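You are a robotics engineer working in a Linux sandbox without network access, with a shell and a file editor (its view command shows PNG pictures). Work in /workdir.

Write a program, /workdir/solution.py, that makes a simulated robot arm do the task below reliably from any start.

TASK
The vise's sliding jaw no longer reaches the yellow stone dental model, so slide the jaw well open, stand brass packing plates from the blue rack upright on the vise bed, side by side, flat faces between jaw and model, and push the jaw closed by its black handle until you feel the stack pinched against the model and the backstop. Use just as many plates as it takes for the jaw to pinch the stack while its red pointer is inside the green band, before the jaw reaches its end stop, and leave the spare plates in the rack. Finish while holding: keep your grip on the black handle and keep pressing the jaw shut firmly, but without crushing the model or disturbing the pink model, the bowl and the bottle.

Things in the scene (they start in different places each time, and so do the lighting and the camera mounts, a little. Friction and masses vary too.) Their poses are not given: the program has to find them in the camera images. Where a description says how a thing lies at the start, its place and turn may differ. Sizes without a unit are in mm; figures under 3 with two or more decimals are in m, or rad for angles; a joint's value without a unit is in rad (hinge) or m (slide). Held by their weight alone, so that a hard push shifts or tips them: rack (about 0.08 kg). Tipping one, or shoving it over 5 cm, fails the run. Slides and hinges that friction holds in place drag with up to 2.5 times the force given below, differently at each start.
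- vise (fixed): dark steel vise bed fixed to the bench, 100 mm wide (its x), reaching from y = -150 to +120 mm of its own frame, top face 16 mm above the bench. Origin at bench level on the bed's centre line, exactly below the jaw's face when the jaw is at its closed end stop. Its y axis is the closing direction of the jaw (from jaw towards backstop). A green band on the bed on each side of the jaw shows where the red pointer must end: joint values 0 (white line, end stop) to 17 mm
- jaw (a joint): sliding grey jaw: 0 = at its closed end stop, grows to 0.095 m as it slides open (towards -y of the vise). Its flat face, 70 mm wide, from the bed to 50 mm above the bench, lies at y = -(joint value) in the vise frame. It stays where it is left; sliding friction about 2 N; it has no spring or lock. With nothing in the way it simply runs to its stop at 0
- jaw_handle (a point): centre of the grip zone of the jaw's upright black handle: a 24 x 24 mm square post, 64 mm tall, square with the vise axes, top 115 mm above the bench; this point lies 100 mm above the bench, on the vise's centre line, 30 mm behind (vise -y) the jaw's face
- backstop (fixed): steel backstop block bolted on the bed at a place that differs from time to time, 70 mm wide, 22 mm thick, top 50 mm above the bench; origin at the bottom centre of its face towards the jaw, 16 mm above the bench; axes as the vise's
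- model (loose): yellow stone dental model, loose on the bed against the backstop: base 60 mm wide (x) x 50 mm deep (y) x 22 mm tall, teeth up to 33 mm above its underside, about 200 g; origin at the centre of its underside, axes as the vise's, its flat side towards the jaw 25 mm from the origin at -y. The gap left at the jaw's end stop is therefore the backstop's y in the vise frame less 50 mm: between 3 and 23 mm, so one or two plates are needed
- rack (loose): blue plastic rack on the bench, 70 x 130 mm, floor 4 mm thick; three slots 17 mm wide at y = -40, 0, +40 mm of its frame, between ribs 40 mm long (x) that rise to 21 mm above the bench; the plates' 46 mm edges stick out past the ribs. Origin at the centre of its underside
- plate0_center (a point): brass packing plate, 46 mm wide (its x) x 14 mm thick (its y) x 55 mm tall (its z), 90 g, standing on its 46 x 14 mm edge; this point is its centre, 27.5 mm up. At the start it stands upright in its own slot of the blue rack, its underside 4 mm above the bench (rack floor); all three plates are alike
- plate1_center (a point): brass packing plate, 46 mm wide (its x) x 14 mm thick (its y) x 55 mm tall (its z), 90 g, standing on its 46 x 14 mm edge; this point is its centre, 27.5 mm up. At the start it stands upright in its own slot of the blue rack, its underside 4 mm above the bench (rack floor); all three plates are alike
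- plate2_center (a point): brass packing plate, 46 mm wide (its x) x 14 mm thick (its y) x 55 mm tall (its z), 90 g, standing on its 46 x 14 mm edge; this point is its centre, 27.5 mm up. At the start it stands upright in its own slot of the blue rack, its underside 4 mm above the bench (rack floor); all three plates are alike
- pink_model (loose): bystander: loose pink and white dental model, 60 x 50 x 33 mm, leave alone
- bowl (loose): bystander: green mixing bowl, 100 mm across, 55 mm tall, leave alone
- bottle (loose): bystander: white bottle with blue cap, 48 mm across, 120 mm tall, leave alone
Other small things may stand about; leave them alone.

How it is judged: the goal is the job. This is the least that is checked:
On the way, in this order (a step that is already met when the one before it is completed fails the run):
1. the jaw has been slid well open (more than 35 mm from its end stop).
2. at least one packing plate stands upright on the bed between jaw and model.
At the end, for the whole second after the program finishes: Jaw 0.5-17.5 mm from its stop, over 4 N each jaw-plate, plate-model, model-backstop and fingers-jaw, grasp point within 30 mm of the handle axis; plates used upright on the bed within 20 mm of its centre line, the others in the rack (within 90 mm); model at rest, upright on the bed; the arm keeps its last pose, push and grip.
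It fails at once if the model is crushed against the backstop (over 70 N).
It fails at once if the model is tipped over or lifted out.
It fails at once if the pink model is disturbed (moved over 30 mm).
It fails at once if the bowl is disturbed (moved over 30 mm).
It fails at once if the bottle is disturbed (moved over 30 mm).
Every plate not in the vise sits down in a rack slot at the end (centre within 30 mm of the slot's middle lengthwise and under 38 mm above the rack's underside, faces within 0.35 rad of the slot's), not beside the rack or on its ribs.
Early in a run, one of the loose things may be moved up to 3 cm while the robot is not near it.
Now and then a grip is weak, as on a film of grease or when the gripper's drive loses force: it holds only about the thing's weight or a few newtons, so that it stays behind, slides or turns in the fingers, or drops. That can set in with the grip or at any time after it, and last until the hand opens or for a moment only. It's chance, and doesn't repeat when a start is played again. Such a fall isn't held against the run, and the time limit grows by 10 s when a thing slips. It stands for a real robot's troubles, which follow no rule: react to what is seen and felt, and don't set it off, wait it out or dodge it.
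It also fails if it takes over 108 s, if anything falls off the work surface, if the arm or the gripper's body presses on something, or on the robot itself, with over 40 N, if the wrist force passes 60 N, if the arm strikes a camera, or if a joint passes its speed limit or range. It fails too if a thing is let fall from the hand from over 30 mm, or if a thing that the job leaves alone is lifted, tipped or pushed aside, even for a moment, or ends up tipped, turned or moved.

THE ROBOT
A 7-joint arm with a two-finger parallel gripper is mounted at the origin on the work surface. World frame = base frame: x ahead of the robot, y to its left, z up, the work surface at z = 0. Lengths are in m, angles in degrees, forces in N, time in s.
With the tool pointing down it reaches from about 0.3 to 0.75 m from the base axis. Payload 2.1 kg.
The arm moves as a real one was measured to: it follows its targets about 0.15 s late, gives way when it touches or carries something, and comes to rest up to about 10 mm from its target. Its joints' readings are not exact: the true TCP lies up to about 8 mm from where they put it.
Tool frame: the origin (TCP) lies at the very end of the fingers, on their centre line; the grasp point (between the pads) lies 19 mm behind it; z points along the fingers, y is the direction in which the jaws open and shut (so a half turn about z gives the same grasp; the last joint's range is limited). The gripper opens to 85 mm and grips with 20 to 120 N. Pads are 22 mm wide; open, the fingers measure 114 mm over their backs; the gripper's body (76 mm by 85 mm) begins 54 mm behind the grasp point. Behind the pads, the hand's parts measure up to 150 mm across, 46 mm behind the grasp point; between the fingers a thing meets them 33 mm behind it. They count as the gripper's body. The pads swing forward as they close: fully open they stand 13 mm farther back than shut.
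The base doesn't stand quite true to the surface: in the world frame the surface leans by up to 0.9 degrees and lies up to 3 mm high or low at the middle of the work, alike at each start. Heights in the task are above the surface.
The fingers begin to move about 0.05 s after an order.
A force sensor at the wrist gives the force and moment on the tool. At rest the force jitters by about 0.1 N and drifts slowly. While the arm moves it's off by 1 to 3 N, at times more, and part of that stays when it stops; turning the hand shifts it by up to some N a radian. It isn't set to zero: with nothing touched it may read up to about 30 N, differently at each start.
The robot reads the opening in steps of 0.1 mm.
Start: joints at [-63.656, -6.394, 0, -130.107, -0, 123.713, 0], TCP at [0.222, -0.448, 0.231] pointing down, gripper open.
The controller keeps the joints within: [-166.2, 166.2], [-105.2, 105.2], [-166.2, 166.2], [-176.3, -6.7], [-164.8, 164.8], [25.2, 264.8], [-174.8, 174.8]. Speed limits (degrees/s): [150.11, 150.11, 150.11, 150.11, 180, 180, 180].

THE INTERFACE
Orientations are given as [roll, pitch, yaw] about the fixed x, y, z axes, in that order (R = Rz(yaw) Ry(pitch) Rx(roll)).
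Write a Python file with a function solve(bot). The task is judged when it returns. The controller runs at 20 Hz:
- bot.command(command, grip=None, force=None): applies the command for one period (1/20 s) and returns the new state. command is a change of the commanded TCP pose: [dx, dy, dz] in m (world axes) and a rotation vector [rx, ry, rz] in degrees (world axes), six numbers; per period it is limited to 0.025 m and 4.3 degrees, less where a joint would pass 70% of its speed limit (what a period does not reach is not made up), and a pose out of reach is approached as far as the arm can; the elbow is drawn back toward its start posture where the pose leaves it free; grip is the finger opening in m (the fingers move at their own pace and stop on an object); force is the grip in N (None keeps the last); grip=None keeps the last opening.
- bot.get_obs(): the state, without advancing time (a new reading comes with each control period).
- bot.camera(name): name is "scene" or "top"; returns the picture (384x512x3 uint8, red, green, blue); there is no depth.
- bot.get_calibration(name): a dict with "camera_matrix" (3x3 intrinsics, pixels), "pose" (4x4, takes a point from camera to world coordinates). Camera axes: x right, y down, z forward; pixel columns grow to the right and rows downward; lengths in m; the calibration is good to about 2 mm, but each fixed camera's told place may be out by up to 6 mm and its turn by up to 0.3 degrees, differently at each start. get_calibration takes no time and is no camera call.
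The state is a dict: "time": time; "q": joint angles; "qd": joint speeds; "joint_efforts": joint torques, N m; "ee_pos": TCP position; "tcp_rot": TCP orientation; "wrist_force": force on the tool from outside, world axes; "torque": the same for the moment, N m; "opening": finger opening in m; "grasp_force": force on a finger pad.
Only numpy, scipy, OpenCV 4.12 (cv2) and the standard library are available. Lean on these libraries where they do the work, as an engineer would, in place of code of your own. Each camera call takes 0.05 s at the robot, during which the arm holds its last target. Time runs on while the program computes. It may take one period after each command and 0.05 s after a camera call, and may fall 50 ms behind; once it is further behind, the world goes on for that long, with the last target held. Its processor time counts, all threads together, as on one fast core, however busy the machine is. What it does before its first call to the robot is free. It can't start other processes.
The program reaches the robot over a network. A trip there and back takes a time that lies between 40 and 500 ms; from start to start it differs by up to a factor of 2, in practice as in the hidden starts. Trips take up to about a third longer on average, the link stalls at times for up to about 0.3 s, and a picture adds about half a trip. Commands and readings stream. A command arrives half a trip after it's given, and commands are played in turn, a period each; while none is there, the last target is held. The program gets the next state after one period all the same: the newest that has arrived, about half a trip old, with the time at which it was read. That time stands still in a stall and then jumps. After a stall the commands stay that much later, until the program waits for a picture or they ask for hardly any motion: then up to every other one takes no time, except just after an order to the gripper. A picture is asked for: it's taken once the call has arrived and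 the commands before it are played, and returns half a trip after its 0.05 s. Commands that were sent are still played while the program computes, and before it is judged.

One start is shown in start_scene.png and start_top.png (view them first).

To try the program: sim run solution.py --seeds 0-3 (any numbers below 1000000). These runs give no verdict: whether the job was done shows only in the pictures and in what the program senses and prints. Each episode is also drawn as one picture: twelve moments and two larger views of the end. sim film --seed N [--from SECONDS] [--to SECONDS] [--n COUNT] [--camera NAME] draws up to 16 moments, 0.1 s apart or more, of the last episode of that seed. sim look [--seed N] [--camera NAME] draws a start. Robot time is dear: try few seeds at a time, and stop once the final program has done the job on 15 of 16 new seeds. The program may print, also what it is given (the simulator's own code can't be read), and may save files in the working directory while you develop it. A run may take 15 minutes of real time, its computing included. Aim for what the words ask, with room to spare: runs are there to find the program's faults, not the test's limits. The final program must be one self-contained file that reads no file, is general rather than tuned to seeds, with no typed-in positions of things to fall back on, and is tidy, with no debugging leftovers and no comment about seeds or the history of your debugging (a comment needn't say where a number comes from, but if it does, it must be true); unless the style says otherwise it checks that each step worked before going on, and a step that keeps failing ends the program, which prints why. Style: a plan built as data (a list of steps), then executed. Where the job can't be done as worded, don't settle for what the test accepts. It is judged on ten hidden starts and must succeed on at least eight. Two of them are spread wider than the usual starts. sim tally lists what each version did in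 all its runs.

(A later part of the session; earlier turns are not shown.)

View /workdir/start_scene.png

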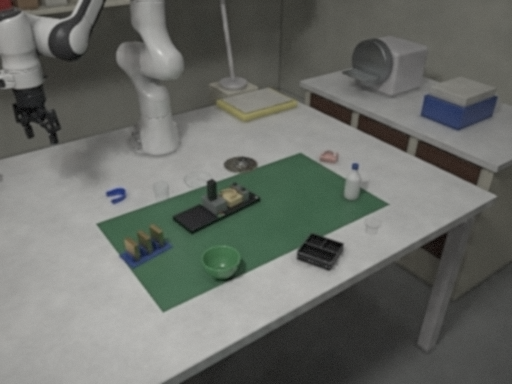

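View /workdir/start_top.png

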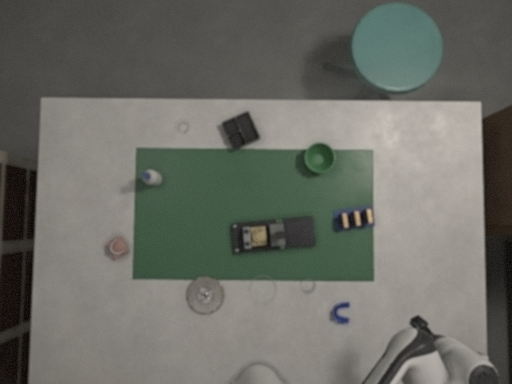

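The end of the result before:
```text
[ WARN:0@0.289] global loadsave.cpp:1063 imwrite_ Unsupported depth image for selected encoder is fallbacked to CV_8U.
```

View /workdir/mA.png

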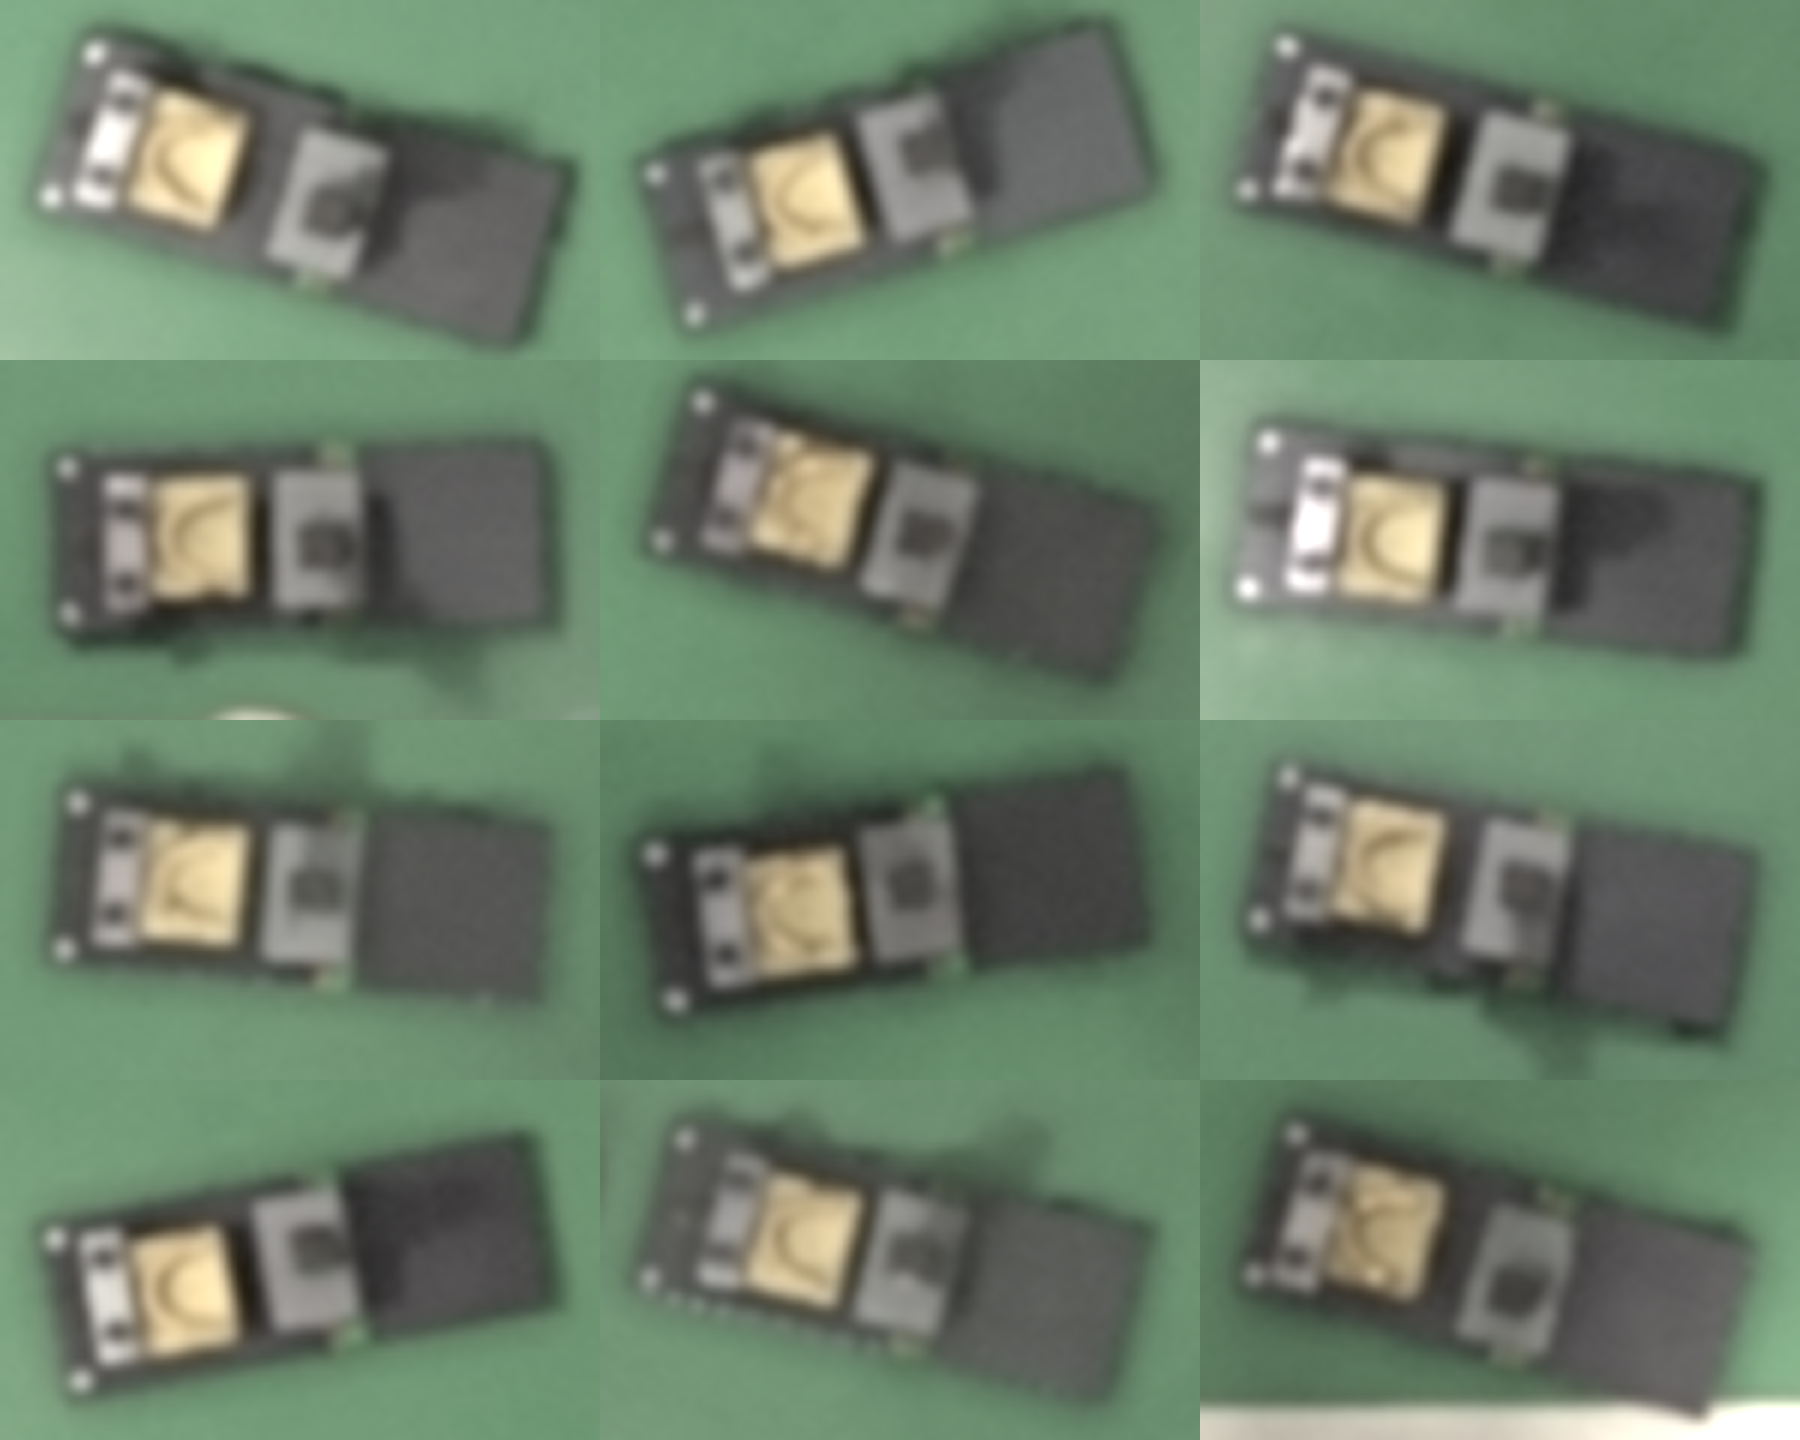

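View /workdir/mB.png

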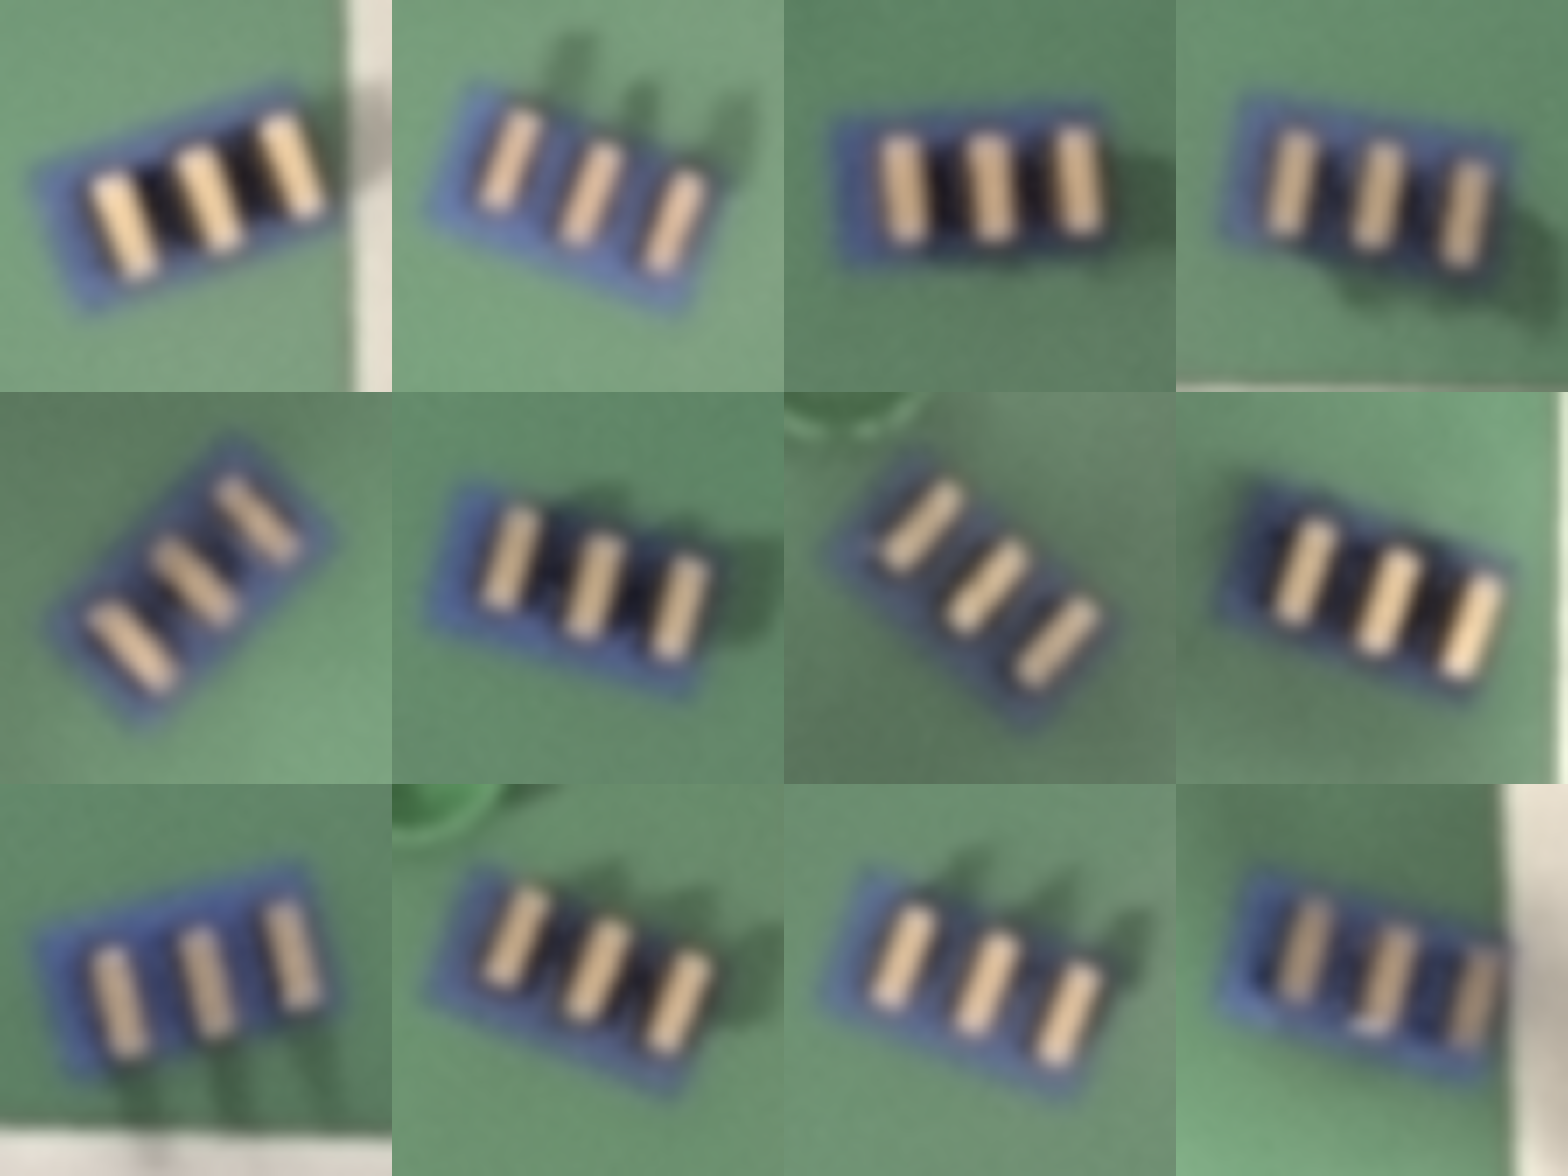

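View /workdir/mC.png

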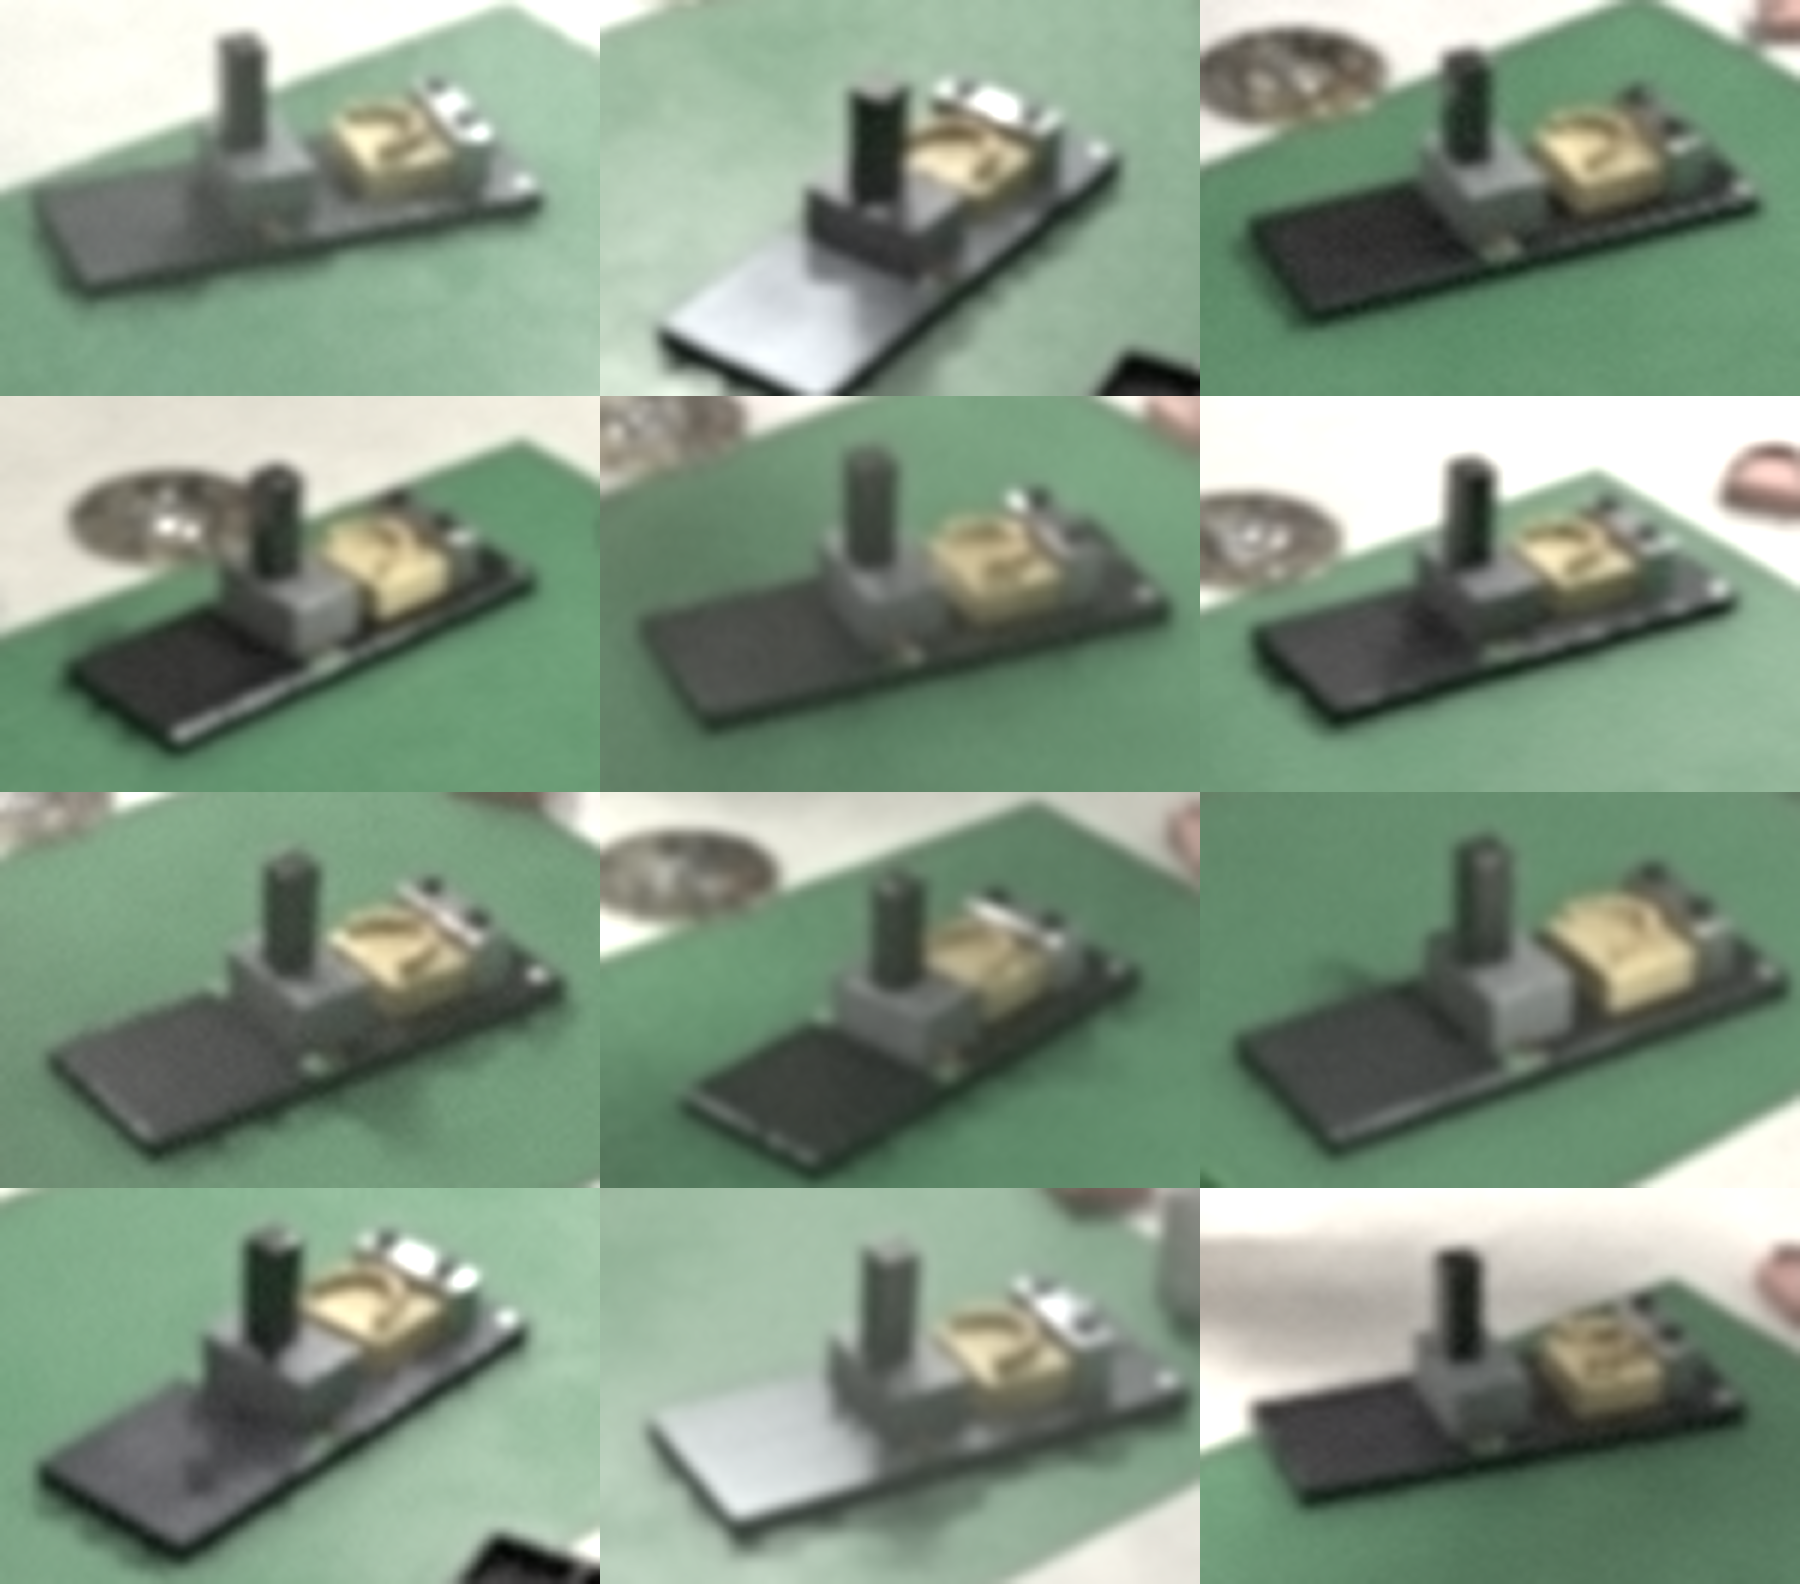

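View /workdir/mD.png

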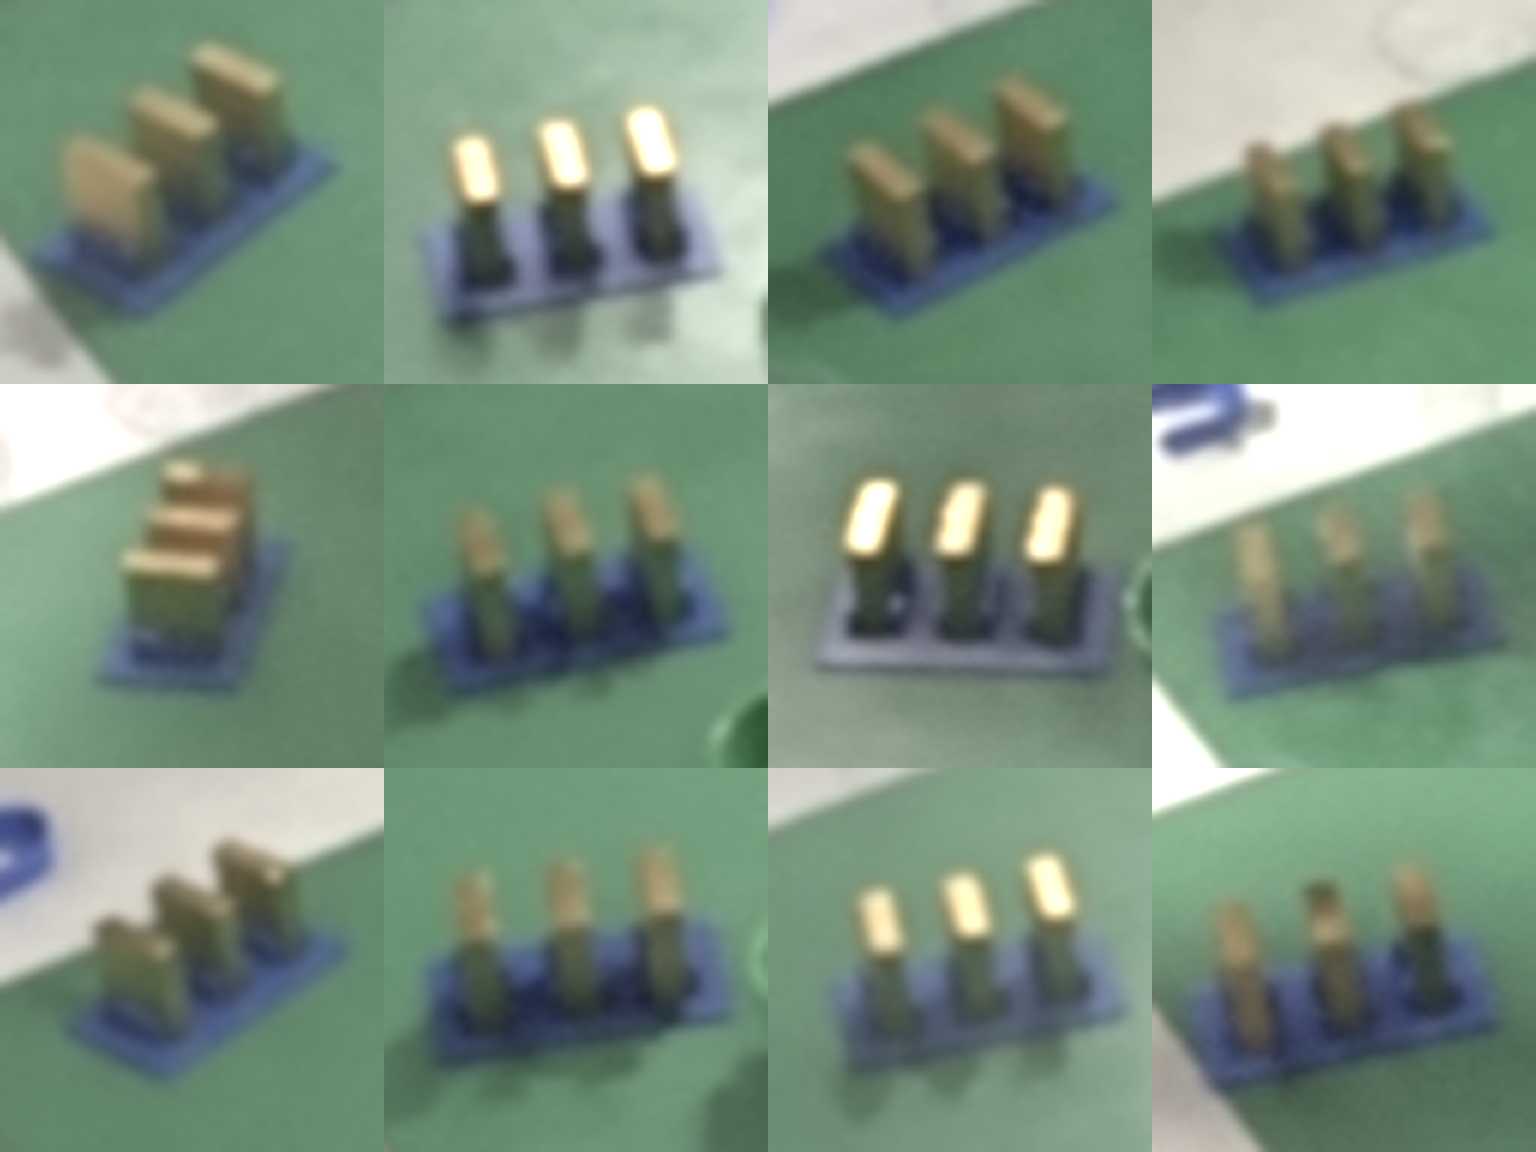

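```bash
cd /workdir; cat > vis.py <<'E'
import cv2
import numpy as np
from scipy import ndimage
from scipy.optimize import least_squares
from scipy.special import expit
BED_TOP=0.016
def rot2(a):
    return np.array([[np.cos(a), -np.sin(a)], [np.sin(a), np.cos(a)]])
class View:
    def __init__(self, image, cal):
        image = np.asarray(image, np.float32)
        pixels = image.reshape(-1, 3)[::7]
        level = pixels.sum(1)
        white = np.median(pixels[level > np.percentile(level, 75)], axis=0)
        self.image = image / white
        self.eye = np.asarray(cal["pose"])[:3, 3]
        self.matrix = np.asarray(cal["camera_matrix"]) @ np.linalg.inv(cal["pose"])[:3]
    def project(self, points):
        p = points @ self.matrix[:, :3].T + self.matrix[:, 3]
        return p[..., :2] / p[..., 2:]
    def lift(self, pixel, z):
        ray = np.linalg.solve(self.matrix[:, :3], [pixel[0], pixel[1], 1.0])
        return (self.eye + ray * (z - self.eye[2]) / ray[2])[:2]
    def sample(self, layer, xy, z):
        p = self.project(np.concatenate([xy, np.full(xy.shape[:-1] + (1,), z)], -1))
        return ndimage.map_coordinates(layer, [p[..., 1], p[..., 0]], order=1, mode="nearest")
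    def yellow(self):
        r,g,b=cv2.split(self.image)
        return np.minimum(r - b, 2.5 * (g - b)) - np.maximum(g - r, 0)

def grid(x0,x1,y0,y1,nx,ny):
    return np.stack(np.meshgrid(np.linspace(x0,x1,nx),np.linspace(y0,y1,ny)),-1).reshape(-1,2)

def coarse_vise(view):
    yellow=view.yellow()
    smooth=cv2.blur(yellow,(13,13))
    r,g,b=cv2.split(view.image)
    steel=np.clip(1-view.image.max(2)/0.8,0,0.4)-3*np.abs(g-(r+b)/2)
    peaks=np.argwhere((smooth==ndimage.maximum_filter(smooth,15))&(smooth>0.08))
    bed=np.vstack([grid(-.04,.04,-.18,-.10,5,6),grid(-.043,.043,-.09,.05,2,8)])
    yaws=np.radians(np.arange(0,360,3))
    turned=np.array([bed@rot2(a).T for a in yaws])
    best=None
    for v,u in peaks:
        c=view.lift((u,v),0.04)
        s=view.sample(steel,c+turned,BED_TOP).mean(1)
        score=s.max()+min(smooth[v,u],0.25)
        if best is None or score>best[0]: best=(score,c,yaws[s.argmax()])
    return best

def outline(view, pose, x, y, z):
    c=np.array([[a,b] for a in x for b in y])@rot2(pose[2]).T+pose[:2]
    p=view.project(np.vstack([np.c_[c,np.full(4,h)] for h in z]))
    return p[cv2.convexHull(p.astype(np.float32),returnPoints=False)[:,0]]
def cover(poly,pix,blur):
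    e=np.roll(poly,-1,0)-poly
    n=np.c_[-e[:,1],e[:,0]]/np.linalg.norm(e,axis=1)[:,None]
    d=pix@n.T-(poly*n).sum(1)
    return expit(d*(1.7/blur)).prod(1)
def vise_parts(p,G):
    jaw,gap,mx=p[3:6]
    back=gap+0.05
    jd,bx,by,br,sx,sr=G
    P=[((-.05,.05),(-.15,.12),(0,.016)),
       ((-.05,.05),(-.15,.12),(.016,)),
       ((-.05,.05),(-jaw-.02,.12),(.016,)),
       ((bx-br,bx+br),(by-br,by+br),(.018,)),
       ((-bx-br,-bx+br),(by-br,by+br),(.018,)),
       ((mx-.03,mx+.03),(gap,back),(.016,.038)),
       ((mx-.03,mx+.03),(gap,back),(.038,)),
       ((-.035,.035),(back,back+.022),(.05,)),
       ((sx-sr,sx+sr),(back+.011-sr,back+.011+sr),(.053,)),
       ((-sx-sr,-sx+sr),(back+.011-sr,back+.011+sr),(.053,)),
       ((-.035,.035),(-jaw-jd,-jaw),(.016,.05)),
       ((-.035,.035),(-jaw-jd,-jaw),(.05,)),
       ((-.012,.012),(-jaw-.042,-jaw-.018),(.05,.115)),
       ((-.012,.012),(-jaw-.042,-jaw-.018),(.115,))]
    return P
G0=np.array([.046,.04,.11,.004,.022,.005])
def fit_vise(view,p0,G=G0,freeG=False,blur=1.0,dbg=False):
    mask=np.zeros(view.image.shape[:2],np.uint8)
    cv2.fillConvexPoly(mask,np.round(outline(view,p0,(-.064,.064),(-.168,.138),(.016,))).astype(np.int32),1)
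    v,u=np.nonzero(mask); pix=np.c_[u,v].astype(float); seen=view.image[v,u]
    iv,iu=ndimage.distance_transform_edt(mask,return_distances=False,return_indices=True)
    bg=cv2.blur(view.image,(3,3))[iv[v,u],iu[v,u]]
    def res(q,show=False):
        free=np.ones(len(pix)); L=[]
        for part in vise_parts(q,q[6:12] if freeG else G)[::-1]:
            a=cover(outline(view,q,*part),pix,q[12] if freeG else blur)*free; L.append(a); free=free-a
        A=np.array(L).T
        t=seen-free[:,None]*bg
        col=np.linalg.solve(A.T@A+0.05*np.eye(len(L)),A.T@t+0.05*0.3)
        r=A@col-t
        if show:
            im=view.image.copy(); im[v,u]=seen+r; return im
        r=np.c_[r.mean(1),2*(r[:,0]-r[:,2]),2*(r[:,1]-(r[:,0]+r[:,2])/2)]
        return r.ravel()
    q0=np.r_[p0,G,blur] if freeG else p0
    sc=np.full(len(q0),.001); sc[2]=.01
    if freeG: sc[-1]=.1
    s=least_squares(lambda d:res(q0+d*sc),np.zeros(len(q0)),diff_step=None,loss='soft_l1',f_scale=0.05,max_nfev=25,xtol=1e-3,ftol=1e-4,x_scale=1.0)
    q=q0+s.x*sc
    return q,s.cost/len(pix),(res(q,True) if dbg else None)
E
cat > t1.py <<'E'
from vis import *
import pickle,time
np.set_printoptions(precision=1,suppress=True,linewidth=200)
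A=[]
for i in range(12):
    d=pickle.load(open('data/g%02d.pkl'%i,'rb'))
    v=View(d['top'][0],d['cal_top']);t=time.process_time()
    s,c,yaw=coarse_vise(v)
    p0=np.r_[c-rot2(yaw)@[0,.038],yaw,.004,.013,0]
    q,cost,_=fit_vise(v,p0);t1=time.process_time()-t
    q2,cost2,im=fit_vise(v,q,freeG=True,dbg=True)
    print(i,round(s,2),round(np.degrees(yaw)),q[:2]*1e3,round(np.degrees(q[2]),2),q[3:]*1e3,round(cost*1e3,2),round(t1,2),'|',round(np.degrees(q2[2]),2),q2[3:]*1e3,round(cost2*1e3,2))
    c=tuple(v.project(np.r_[q[:2],0.02]))
    A.append(np.vstack([cv2.resize(cv2.getRectSubPix(x,(110,60),c),None,fx=4,fy=4,interpolation=cv2.INTER_CUBIC) for x in (v.image,im)]))
cv2.imwrite('mA.png',np.clip(230*np.vstack([np.hstack(A[i:i+4]) for i in range(0,12,4)])[...,::-1],0,255).astype(np.uint8))
E
OMP_NUM_THREADS=1 OPENBLAS_NUM_THREADS=1 python3 t1.py
```

View /workdir/mA.png

```text
0 0.55 342 [466.  170.5] 343.38 [ 9.3 22.9 -2. ] 2.08 0.37 | 343.63 [   6.4   25.6   -1.8   44.    39.3  114.4    3.1   19.8    3.4 1999. ] 1.66
1 0.55 15 [615.4  98.7] 15.46 [ 2.6 12.7 -1.4] 1.44 0.36 | 15.52 [   4.8   14.2   -1.    34.8   39.3  113.     3.2   19.9    4.3 1867.5] 1.11
2 0.56 348 [515.3 187.3] 346.03 [ 3.8 20.8 -1.7] 1.74 0.49 | 345.93 [   3.9   24.    -1.9   36.5   39.7  116.6    3.3   19.9    3.5 1811.5] 1.37
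3 0.56 3 [449.8 168.1] 2.96 [ 3.4 14.3  4.1] 1.98 0.31 | 2.84 [  -0.4   16.5    4.8   49.7   38.3  113.9    2.7   19.5    3.5 2044.6] 1.58
4 0.53 345 [561.9 171.8] 345.15 [ 5.4 11.1  1.9] 1.01 0.26 | 345.04 [   3.9   12.7    1.6   46.9   39.1  111.7    3.3   19.5    3.7 1869.5] 0.76
5 0.54 354 [462.6 250.4] 352.8 [ 3.2 14.9 -4.2] 1.96 0.33 | 352.75 [   0.3   16.6   -4.    48.4   38.3  114.8    4.5   19.6    3.2 1950.5] 1.54
6 0.55 357 [594.4 165.1] 356.39 [ 0.7 16.4 -0.8] 1.2 0.26 | 356.24 [  -1.2   18.    -1.1   47.2   40.4  111.9    2.9   19.9    3.7 1852.3] 0.92
7 0.51 93 [ 585.9 -806.8] 90.66 [-53.3  36.8  17.5] 1.28 0.66 | 90.4 [ -71.4   54.4   26.1   26.    39.4  130.3   22.4   34.6   12.5 1123.2] 0.51
8 0.55 348 [645.8 122.4] 350.03 [ 2.4 21.5  4.8] 1.7 0.37 | 350.17 [   2.    24.     5.3   29.4   40.3  112.7    3.5   19.5    3.6 1957.4] 1.35
9 0.53 12 [616.5 114.7] 9.56 [-1.1 23.9 -3.9] 1.61 0.39 | 9.39 [  -1.5   26.6   -4.2   40.1   39.7  114.9    3.3   20.     4.2 1668.1] 1.31
10 0.5 348 [660.5 197.7] 347.89 [ 6.5  7.6 -3.3] 1.23 0.32 | 347.89 [   4.8    9.    -3.9   47.5   40.1  112.2    3.6   19.5    3.5 2019.5] 0.96
11 0.5 36 [ 533.1 -803.5] 19.24 [-63.6  24.  -31.1] 2.69 0.49 | 2.74 [ -76.4   23.5  -57.     0.6   30.   106.5   34.7   28.2    6.  1862.8] 0.72
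```

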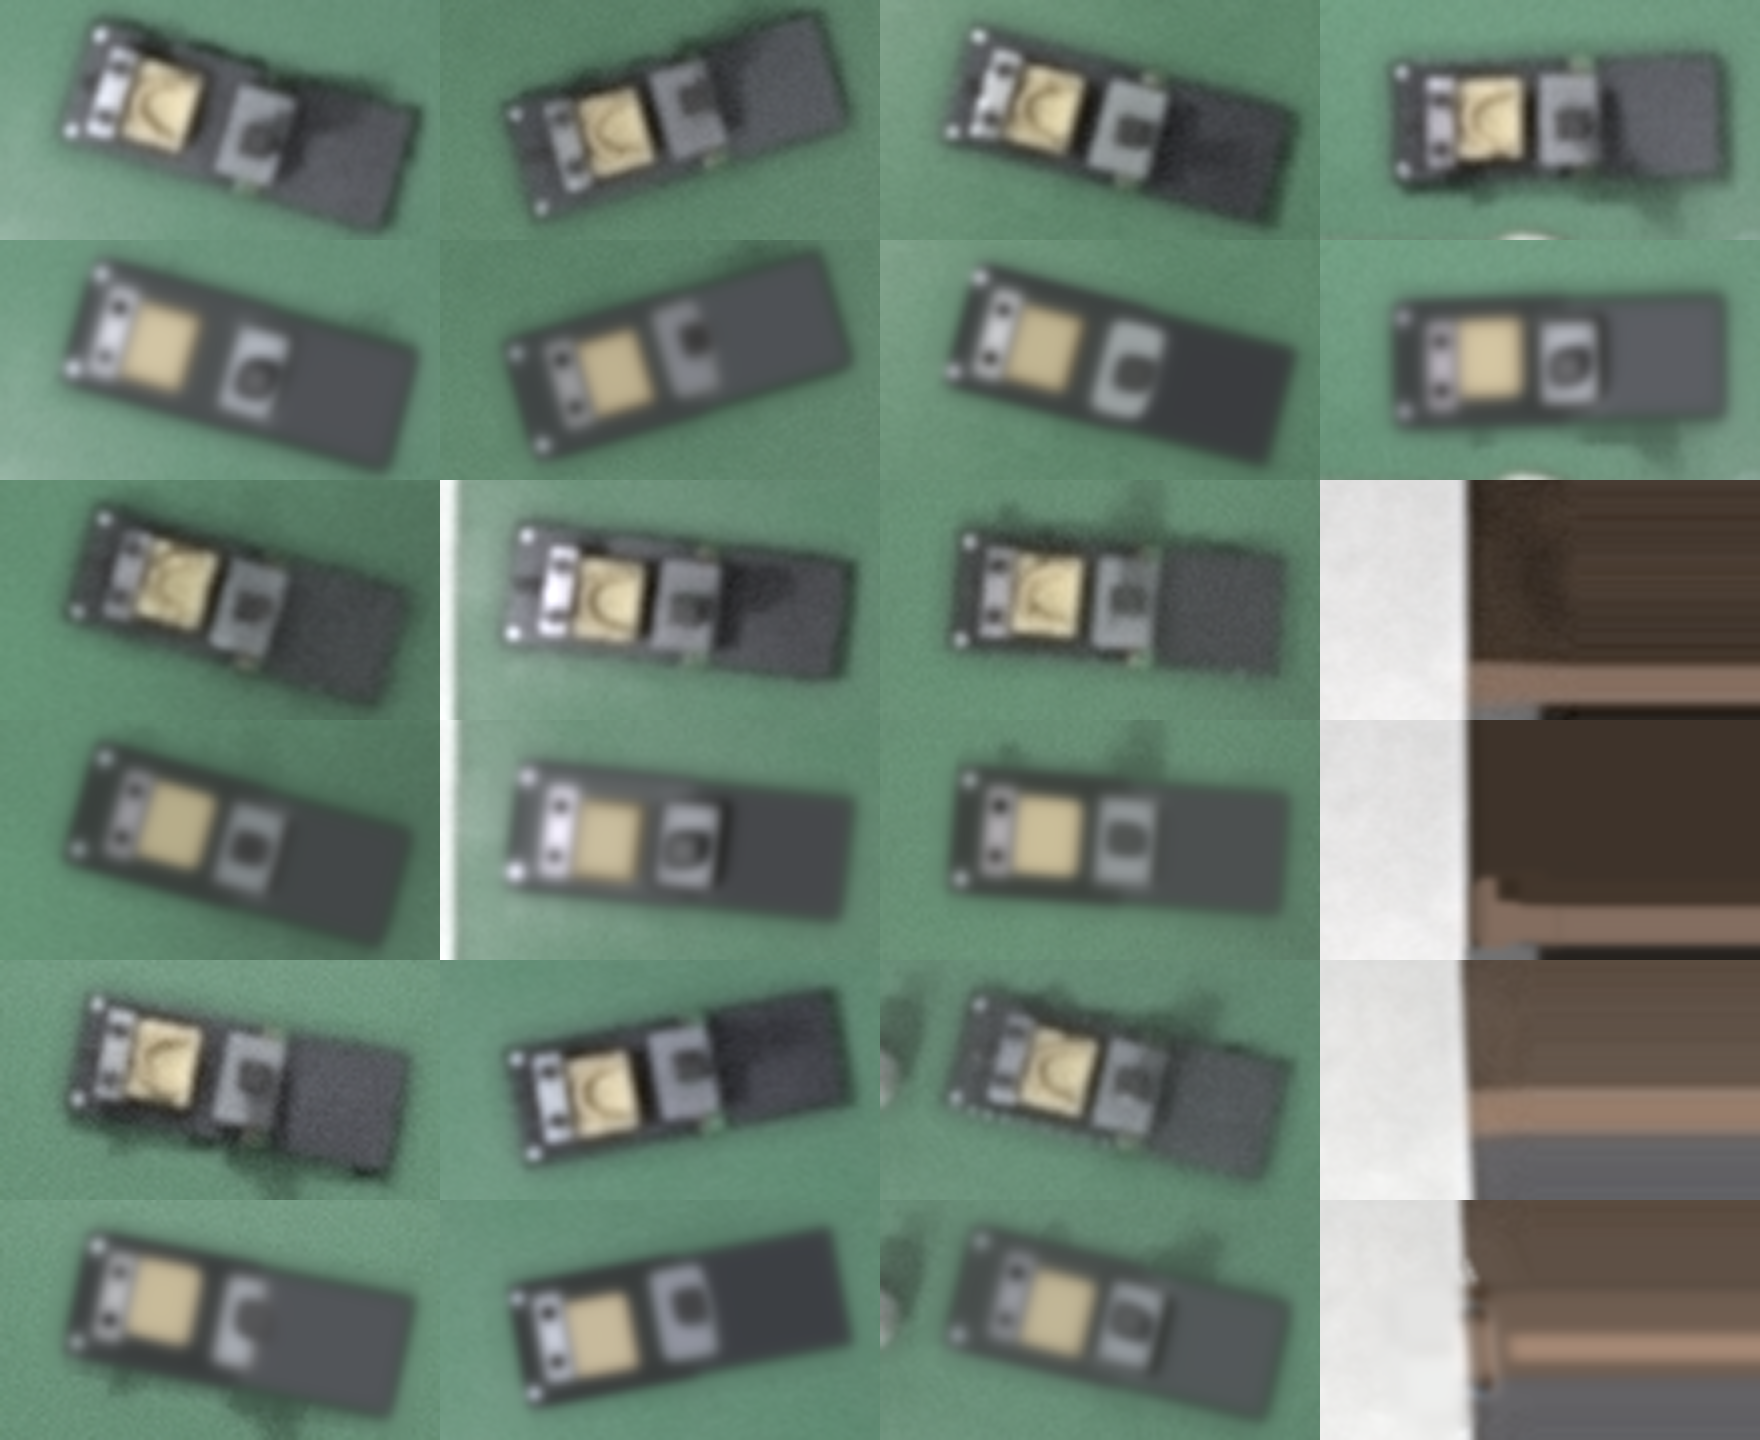

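```bash
cd /workdir; python3 - <<'E'
s=open('vis.py').read()
s=s.replace("        s=view.sample(steel","        if not 0.25<np.hypot(*c)<0.85: continue\n        s=view.sample(steel")
a=s.index("def vise_parts");
s=s[:a]+'''
def vise_parts(p,G):
    jaw,gap,mx=p[3:6]
    back=gap+0.05
    jd,bx,by,br,sx,sr=G
    P=[((-.05,.05),(-.15,.12),(0.008,.016)),
       ((bx-br,bx+br),(by-br,by+br),(.018,)),
       ((-bx-br,-bx+br),(by-br,by+br),(.018,)),
       ((mx-.03,mx+.03),(gap,back),(.038,)),
       ((-.035,.035),(back,back+.022),(.05,)),
       ((sx-sr,sx+sr),(back+.011-sr,back+.011+sr),(.053,)),
       ((-sx-sr,-sx+sr),(back+.011-sr,back+.011+sr),(.053,)),
       ((-.035,.035),(-jaw-jd,-jaw),(.05,)),
       ((-.012,.012),(-jaw-.042,-jaw-.018),(.05,.115))]
    return P
G0=np.array([.046,.04,.11,.004,.02,.004])
def fit_vise(view,p0,G=G0,freeG=False,blur=(1.0,2.0),dbg=False):
    mask=np.zeros(view.image.shape[:2],np.uint8)
    cv2.fillConvexPoly(mask,np.round(outline(view,p0,(-.066,.066),(-.17,.14),(.016,))).astype(np.int32),1)
    v,u=np.nonzero(mask); pix=np.c_[u,v].astype(float); 
    M=np.array([[.3,.59,.11],[1,0,-1],[-.5,1,-.5]])
    img=(view.image@M.T).astype(np.float32)
    seen=img[v,u]
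    iv,iu=ndimage.distance_transform_edt(mask,return_distances=False,return_indices=True)
    bg=cv2.blur(img,(3,3))[iv[v,u],iu[v,u]]
    def res(q,show=False):
        R=[]
        polys=[outline(view,q,*part) for part in vise_parts(q,q[6:12] if freeG else G)[::-1]]
        for ch,bl in zip((slice(0,1),slice(1,3)),q[12:14] if freeG else blur):
            free=np.ones(len(pix)); L=[]
            for poly in polys:
                a=cover(poly,pix,bl)*free; L.append(a); free=free-a
            A=np.array(L).T
            t=seen[:,ch]-free[:,None]*bg[:,ch]
            col=np.linalg.solve(A.T@A+0.01*np.eye(len(L)),A.T@t)
            R.append(A@col-t)
        r=np.hstack(R)
        if show:
            im=view.image.copy(); im[v,u]=(seen+r)@np.linalg.inv(M).T; return im
        return (r*[1,2,3]).ravel()
    q0=np.r_[p0,G,blur] if freeG else p0
    sc=np.full(len(q0),.001); sc[2]=.01
    if freeG: sc[-2:]=.1
    s=least_squares(lambda d:res(q0+d*sc),np.zeros(len(q0)),diff_step=None,loss='soft_l1',f_scale=0.05,max_nfev=25,xtol=1e-3,ftol=1e-4,x_scale=1.0)
    q=q0+s.x*sc
    return q,s.cost/len(pix),(res(q,True) if dbg else None)
'''
open('vis.py','w').write(s)
E
OMP_NUM_THREADS=1 OPENBLAS_NUM_THREADS=1 python3 t1.py
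```

View /workdir/mA.png

```text
0 0.55 342 [465.7 170.3] 343.09 [ 8.6 23.  -1.7] 2.29 0.46 | 343.24 [   4.2   28.2   -2.2   37.5   25.8  105.3   22.4   19.9    2.5 1762.8 2715.4] 1.96
1 0.55 15 [615.3  99.7] 15.5 [ 4.2 11.7 -1.4] 1.53 0.23 | 15.66 [   4.8   12.6   -1.    39.1   39.4  111.9    4.7   20.3    6.3 1121.2 2662.1] 1.38
2 0.56 348 [516.3 187. ] 347.39 [ 3.6 19.8 -1.9] 1.89 0.38 | 347.25 [   1.1   23.7   -2.1   43.    39.   115.7    4.4   20.     4.6 1588.7 2809.1] 1.67
3 0.56 3 [450.2 169.3] 2.77 [ 4.6 12.5  3.5] 2.43 0.24 | 2.58 [   1.6   16.7    3.2   39.6   39.7  114.9    4.2   19.9    6.9  930.  3169.3] 2.23
4 0.53 345 [562.1 172.7] 345.17 [6.  9.6 1.9] 1.04 0.24 | 345.13 [   7.     9.7    2.    43.8   38.9  109.4    4.2   19.9    5.7 1196.7 2590.7] 0.95
5 0.54 354 [462.6 249.8] 352.48 [ 2.2 15.6 -4.3] 2.13 0.35 | 352.49 [   1.6   17.5   -4.8   39.4   27.2  106.1   21.2   19.6    2.5 1641.5 2525.5] 1.57
6 0.55 357 [594.3 165.7] 356.32 [ 1.3 15.1 -0.6] 1.27 0.34 | 356.24 [   1.2   15.8   -0.5   44.6   40.1  110.4    3.6   20.3    6.4 1108.8 2691.9] 1.16
7 0.51 12 [530.  181.5] 10.06 [ 4.6  9.7 -3.6] 0.98 0.25 | 9.88 [   4.3   10.    -3.8   46.6   39.9  110.3    3.9   20.2    6.  1144.3 2588.4] 0.92
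8 0.55 348 [646.5 122.5] 350.28 [ 2.9 20.6  4.1] 1.85 0.31 | 350.54 [   2.    22.6    4.8   38.4   40.5  112.1    4.9   20.     5.9 1197.  2837. ] 1.85
9 0.53 12 [616.5 115.5] 9.61 [-0.3 22.4 -4.2] 1.5 0.3 | 9.52 [  -1.3   24.5   -4.2   43.1   39.3  113.3    3.2   20.2    5.1 1393.  2614.4] 1.35
10 0.5 348 [659.9 198.5] 348.18 [ 7.   6.8 -2.3] 1.46 0.33 | 348.4 [   7.6    7.7   -2.3   38.2   40.   111.3    4.6   19.9    6.6 1061.1 2790.5] 1.36
11 0.5 342 [415.4 232.7] 343.76 [10.2 20.1  4.1] 1.35 0.29 | 343.9 [   8.7   21.5    4.7   47.2   39.7  111.     2.1   20.6    6.3 1365.7 2724. ] 1.41
```

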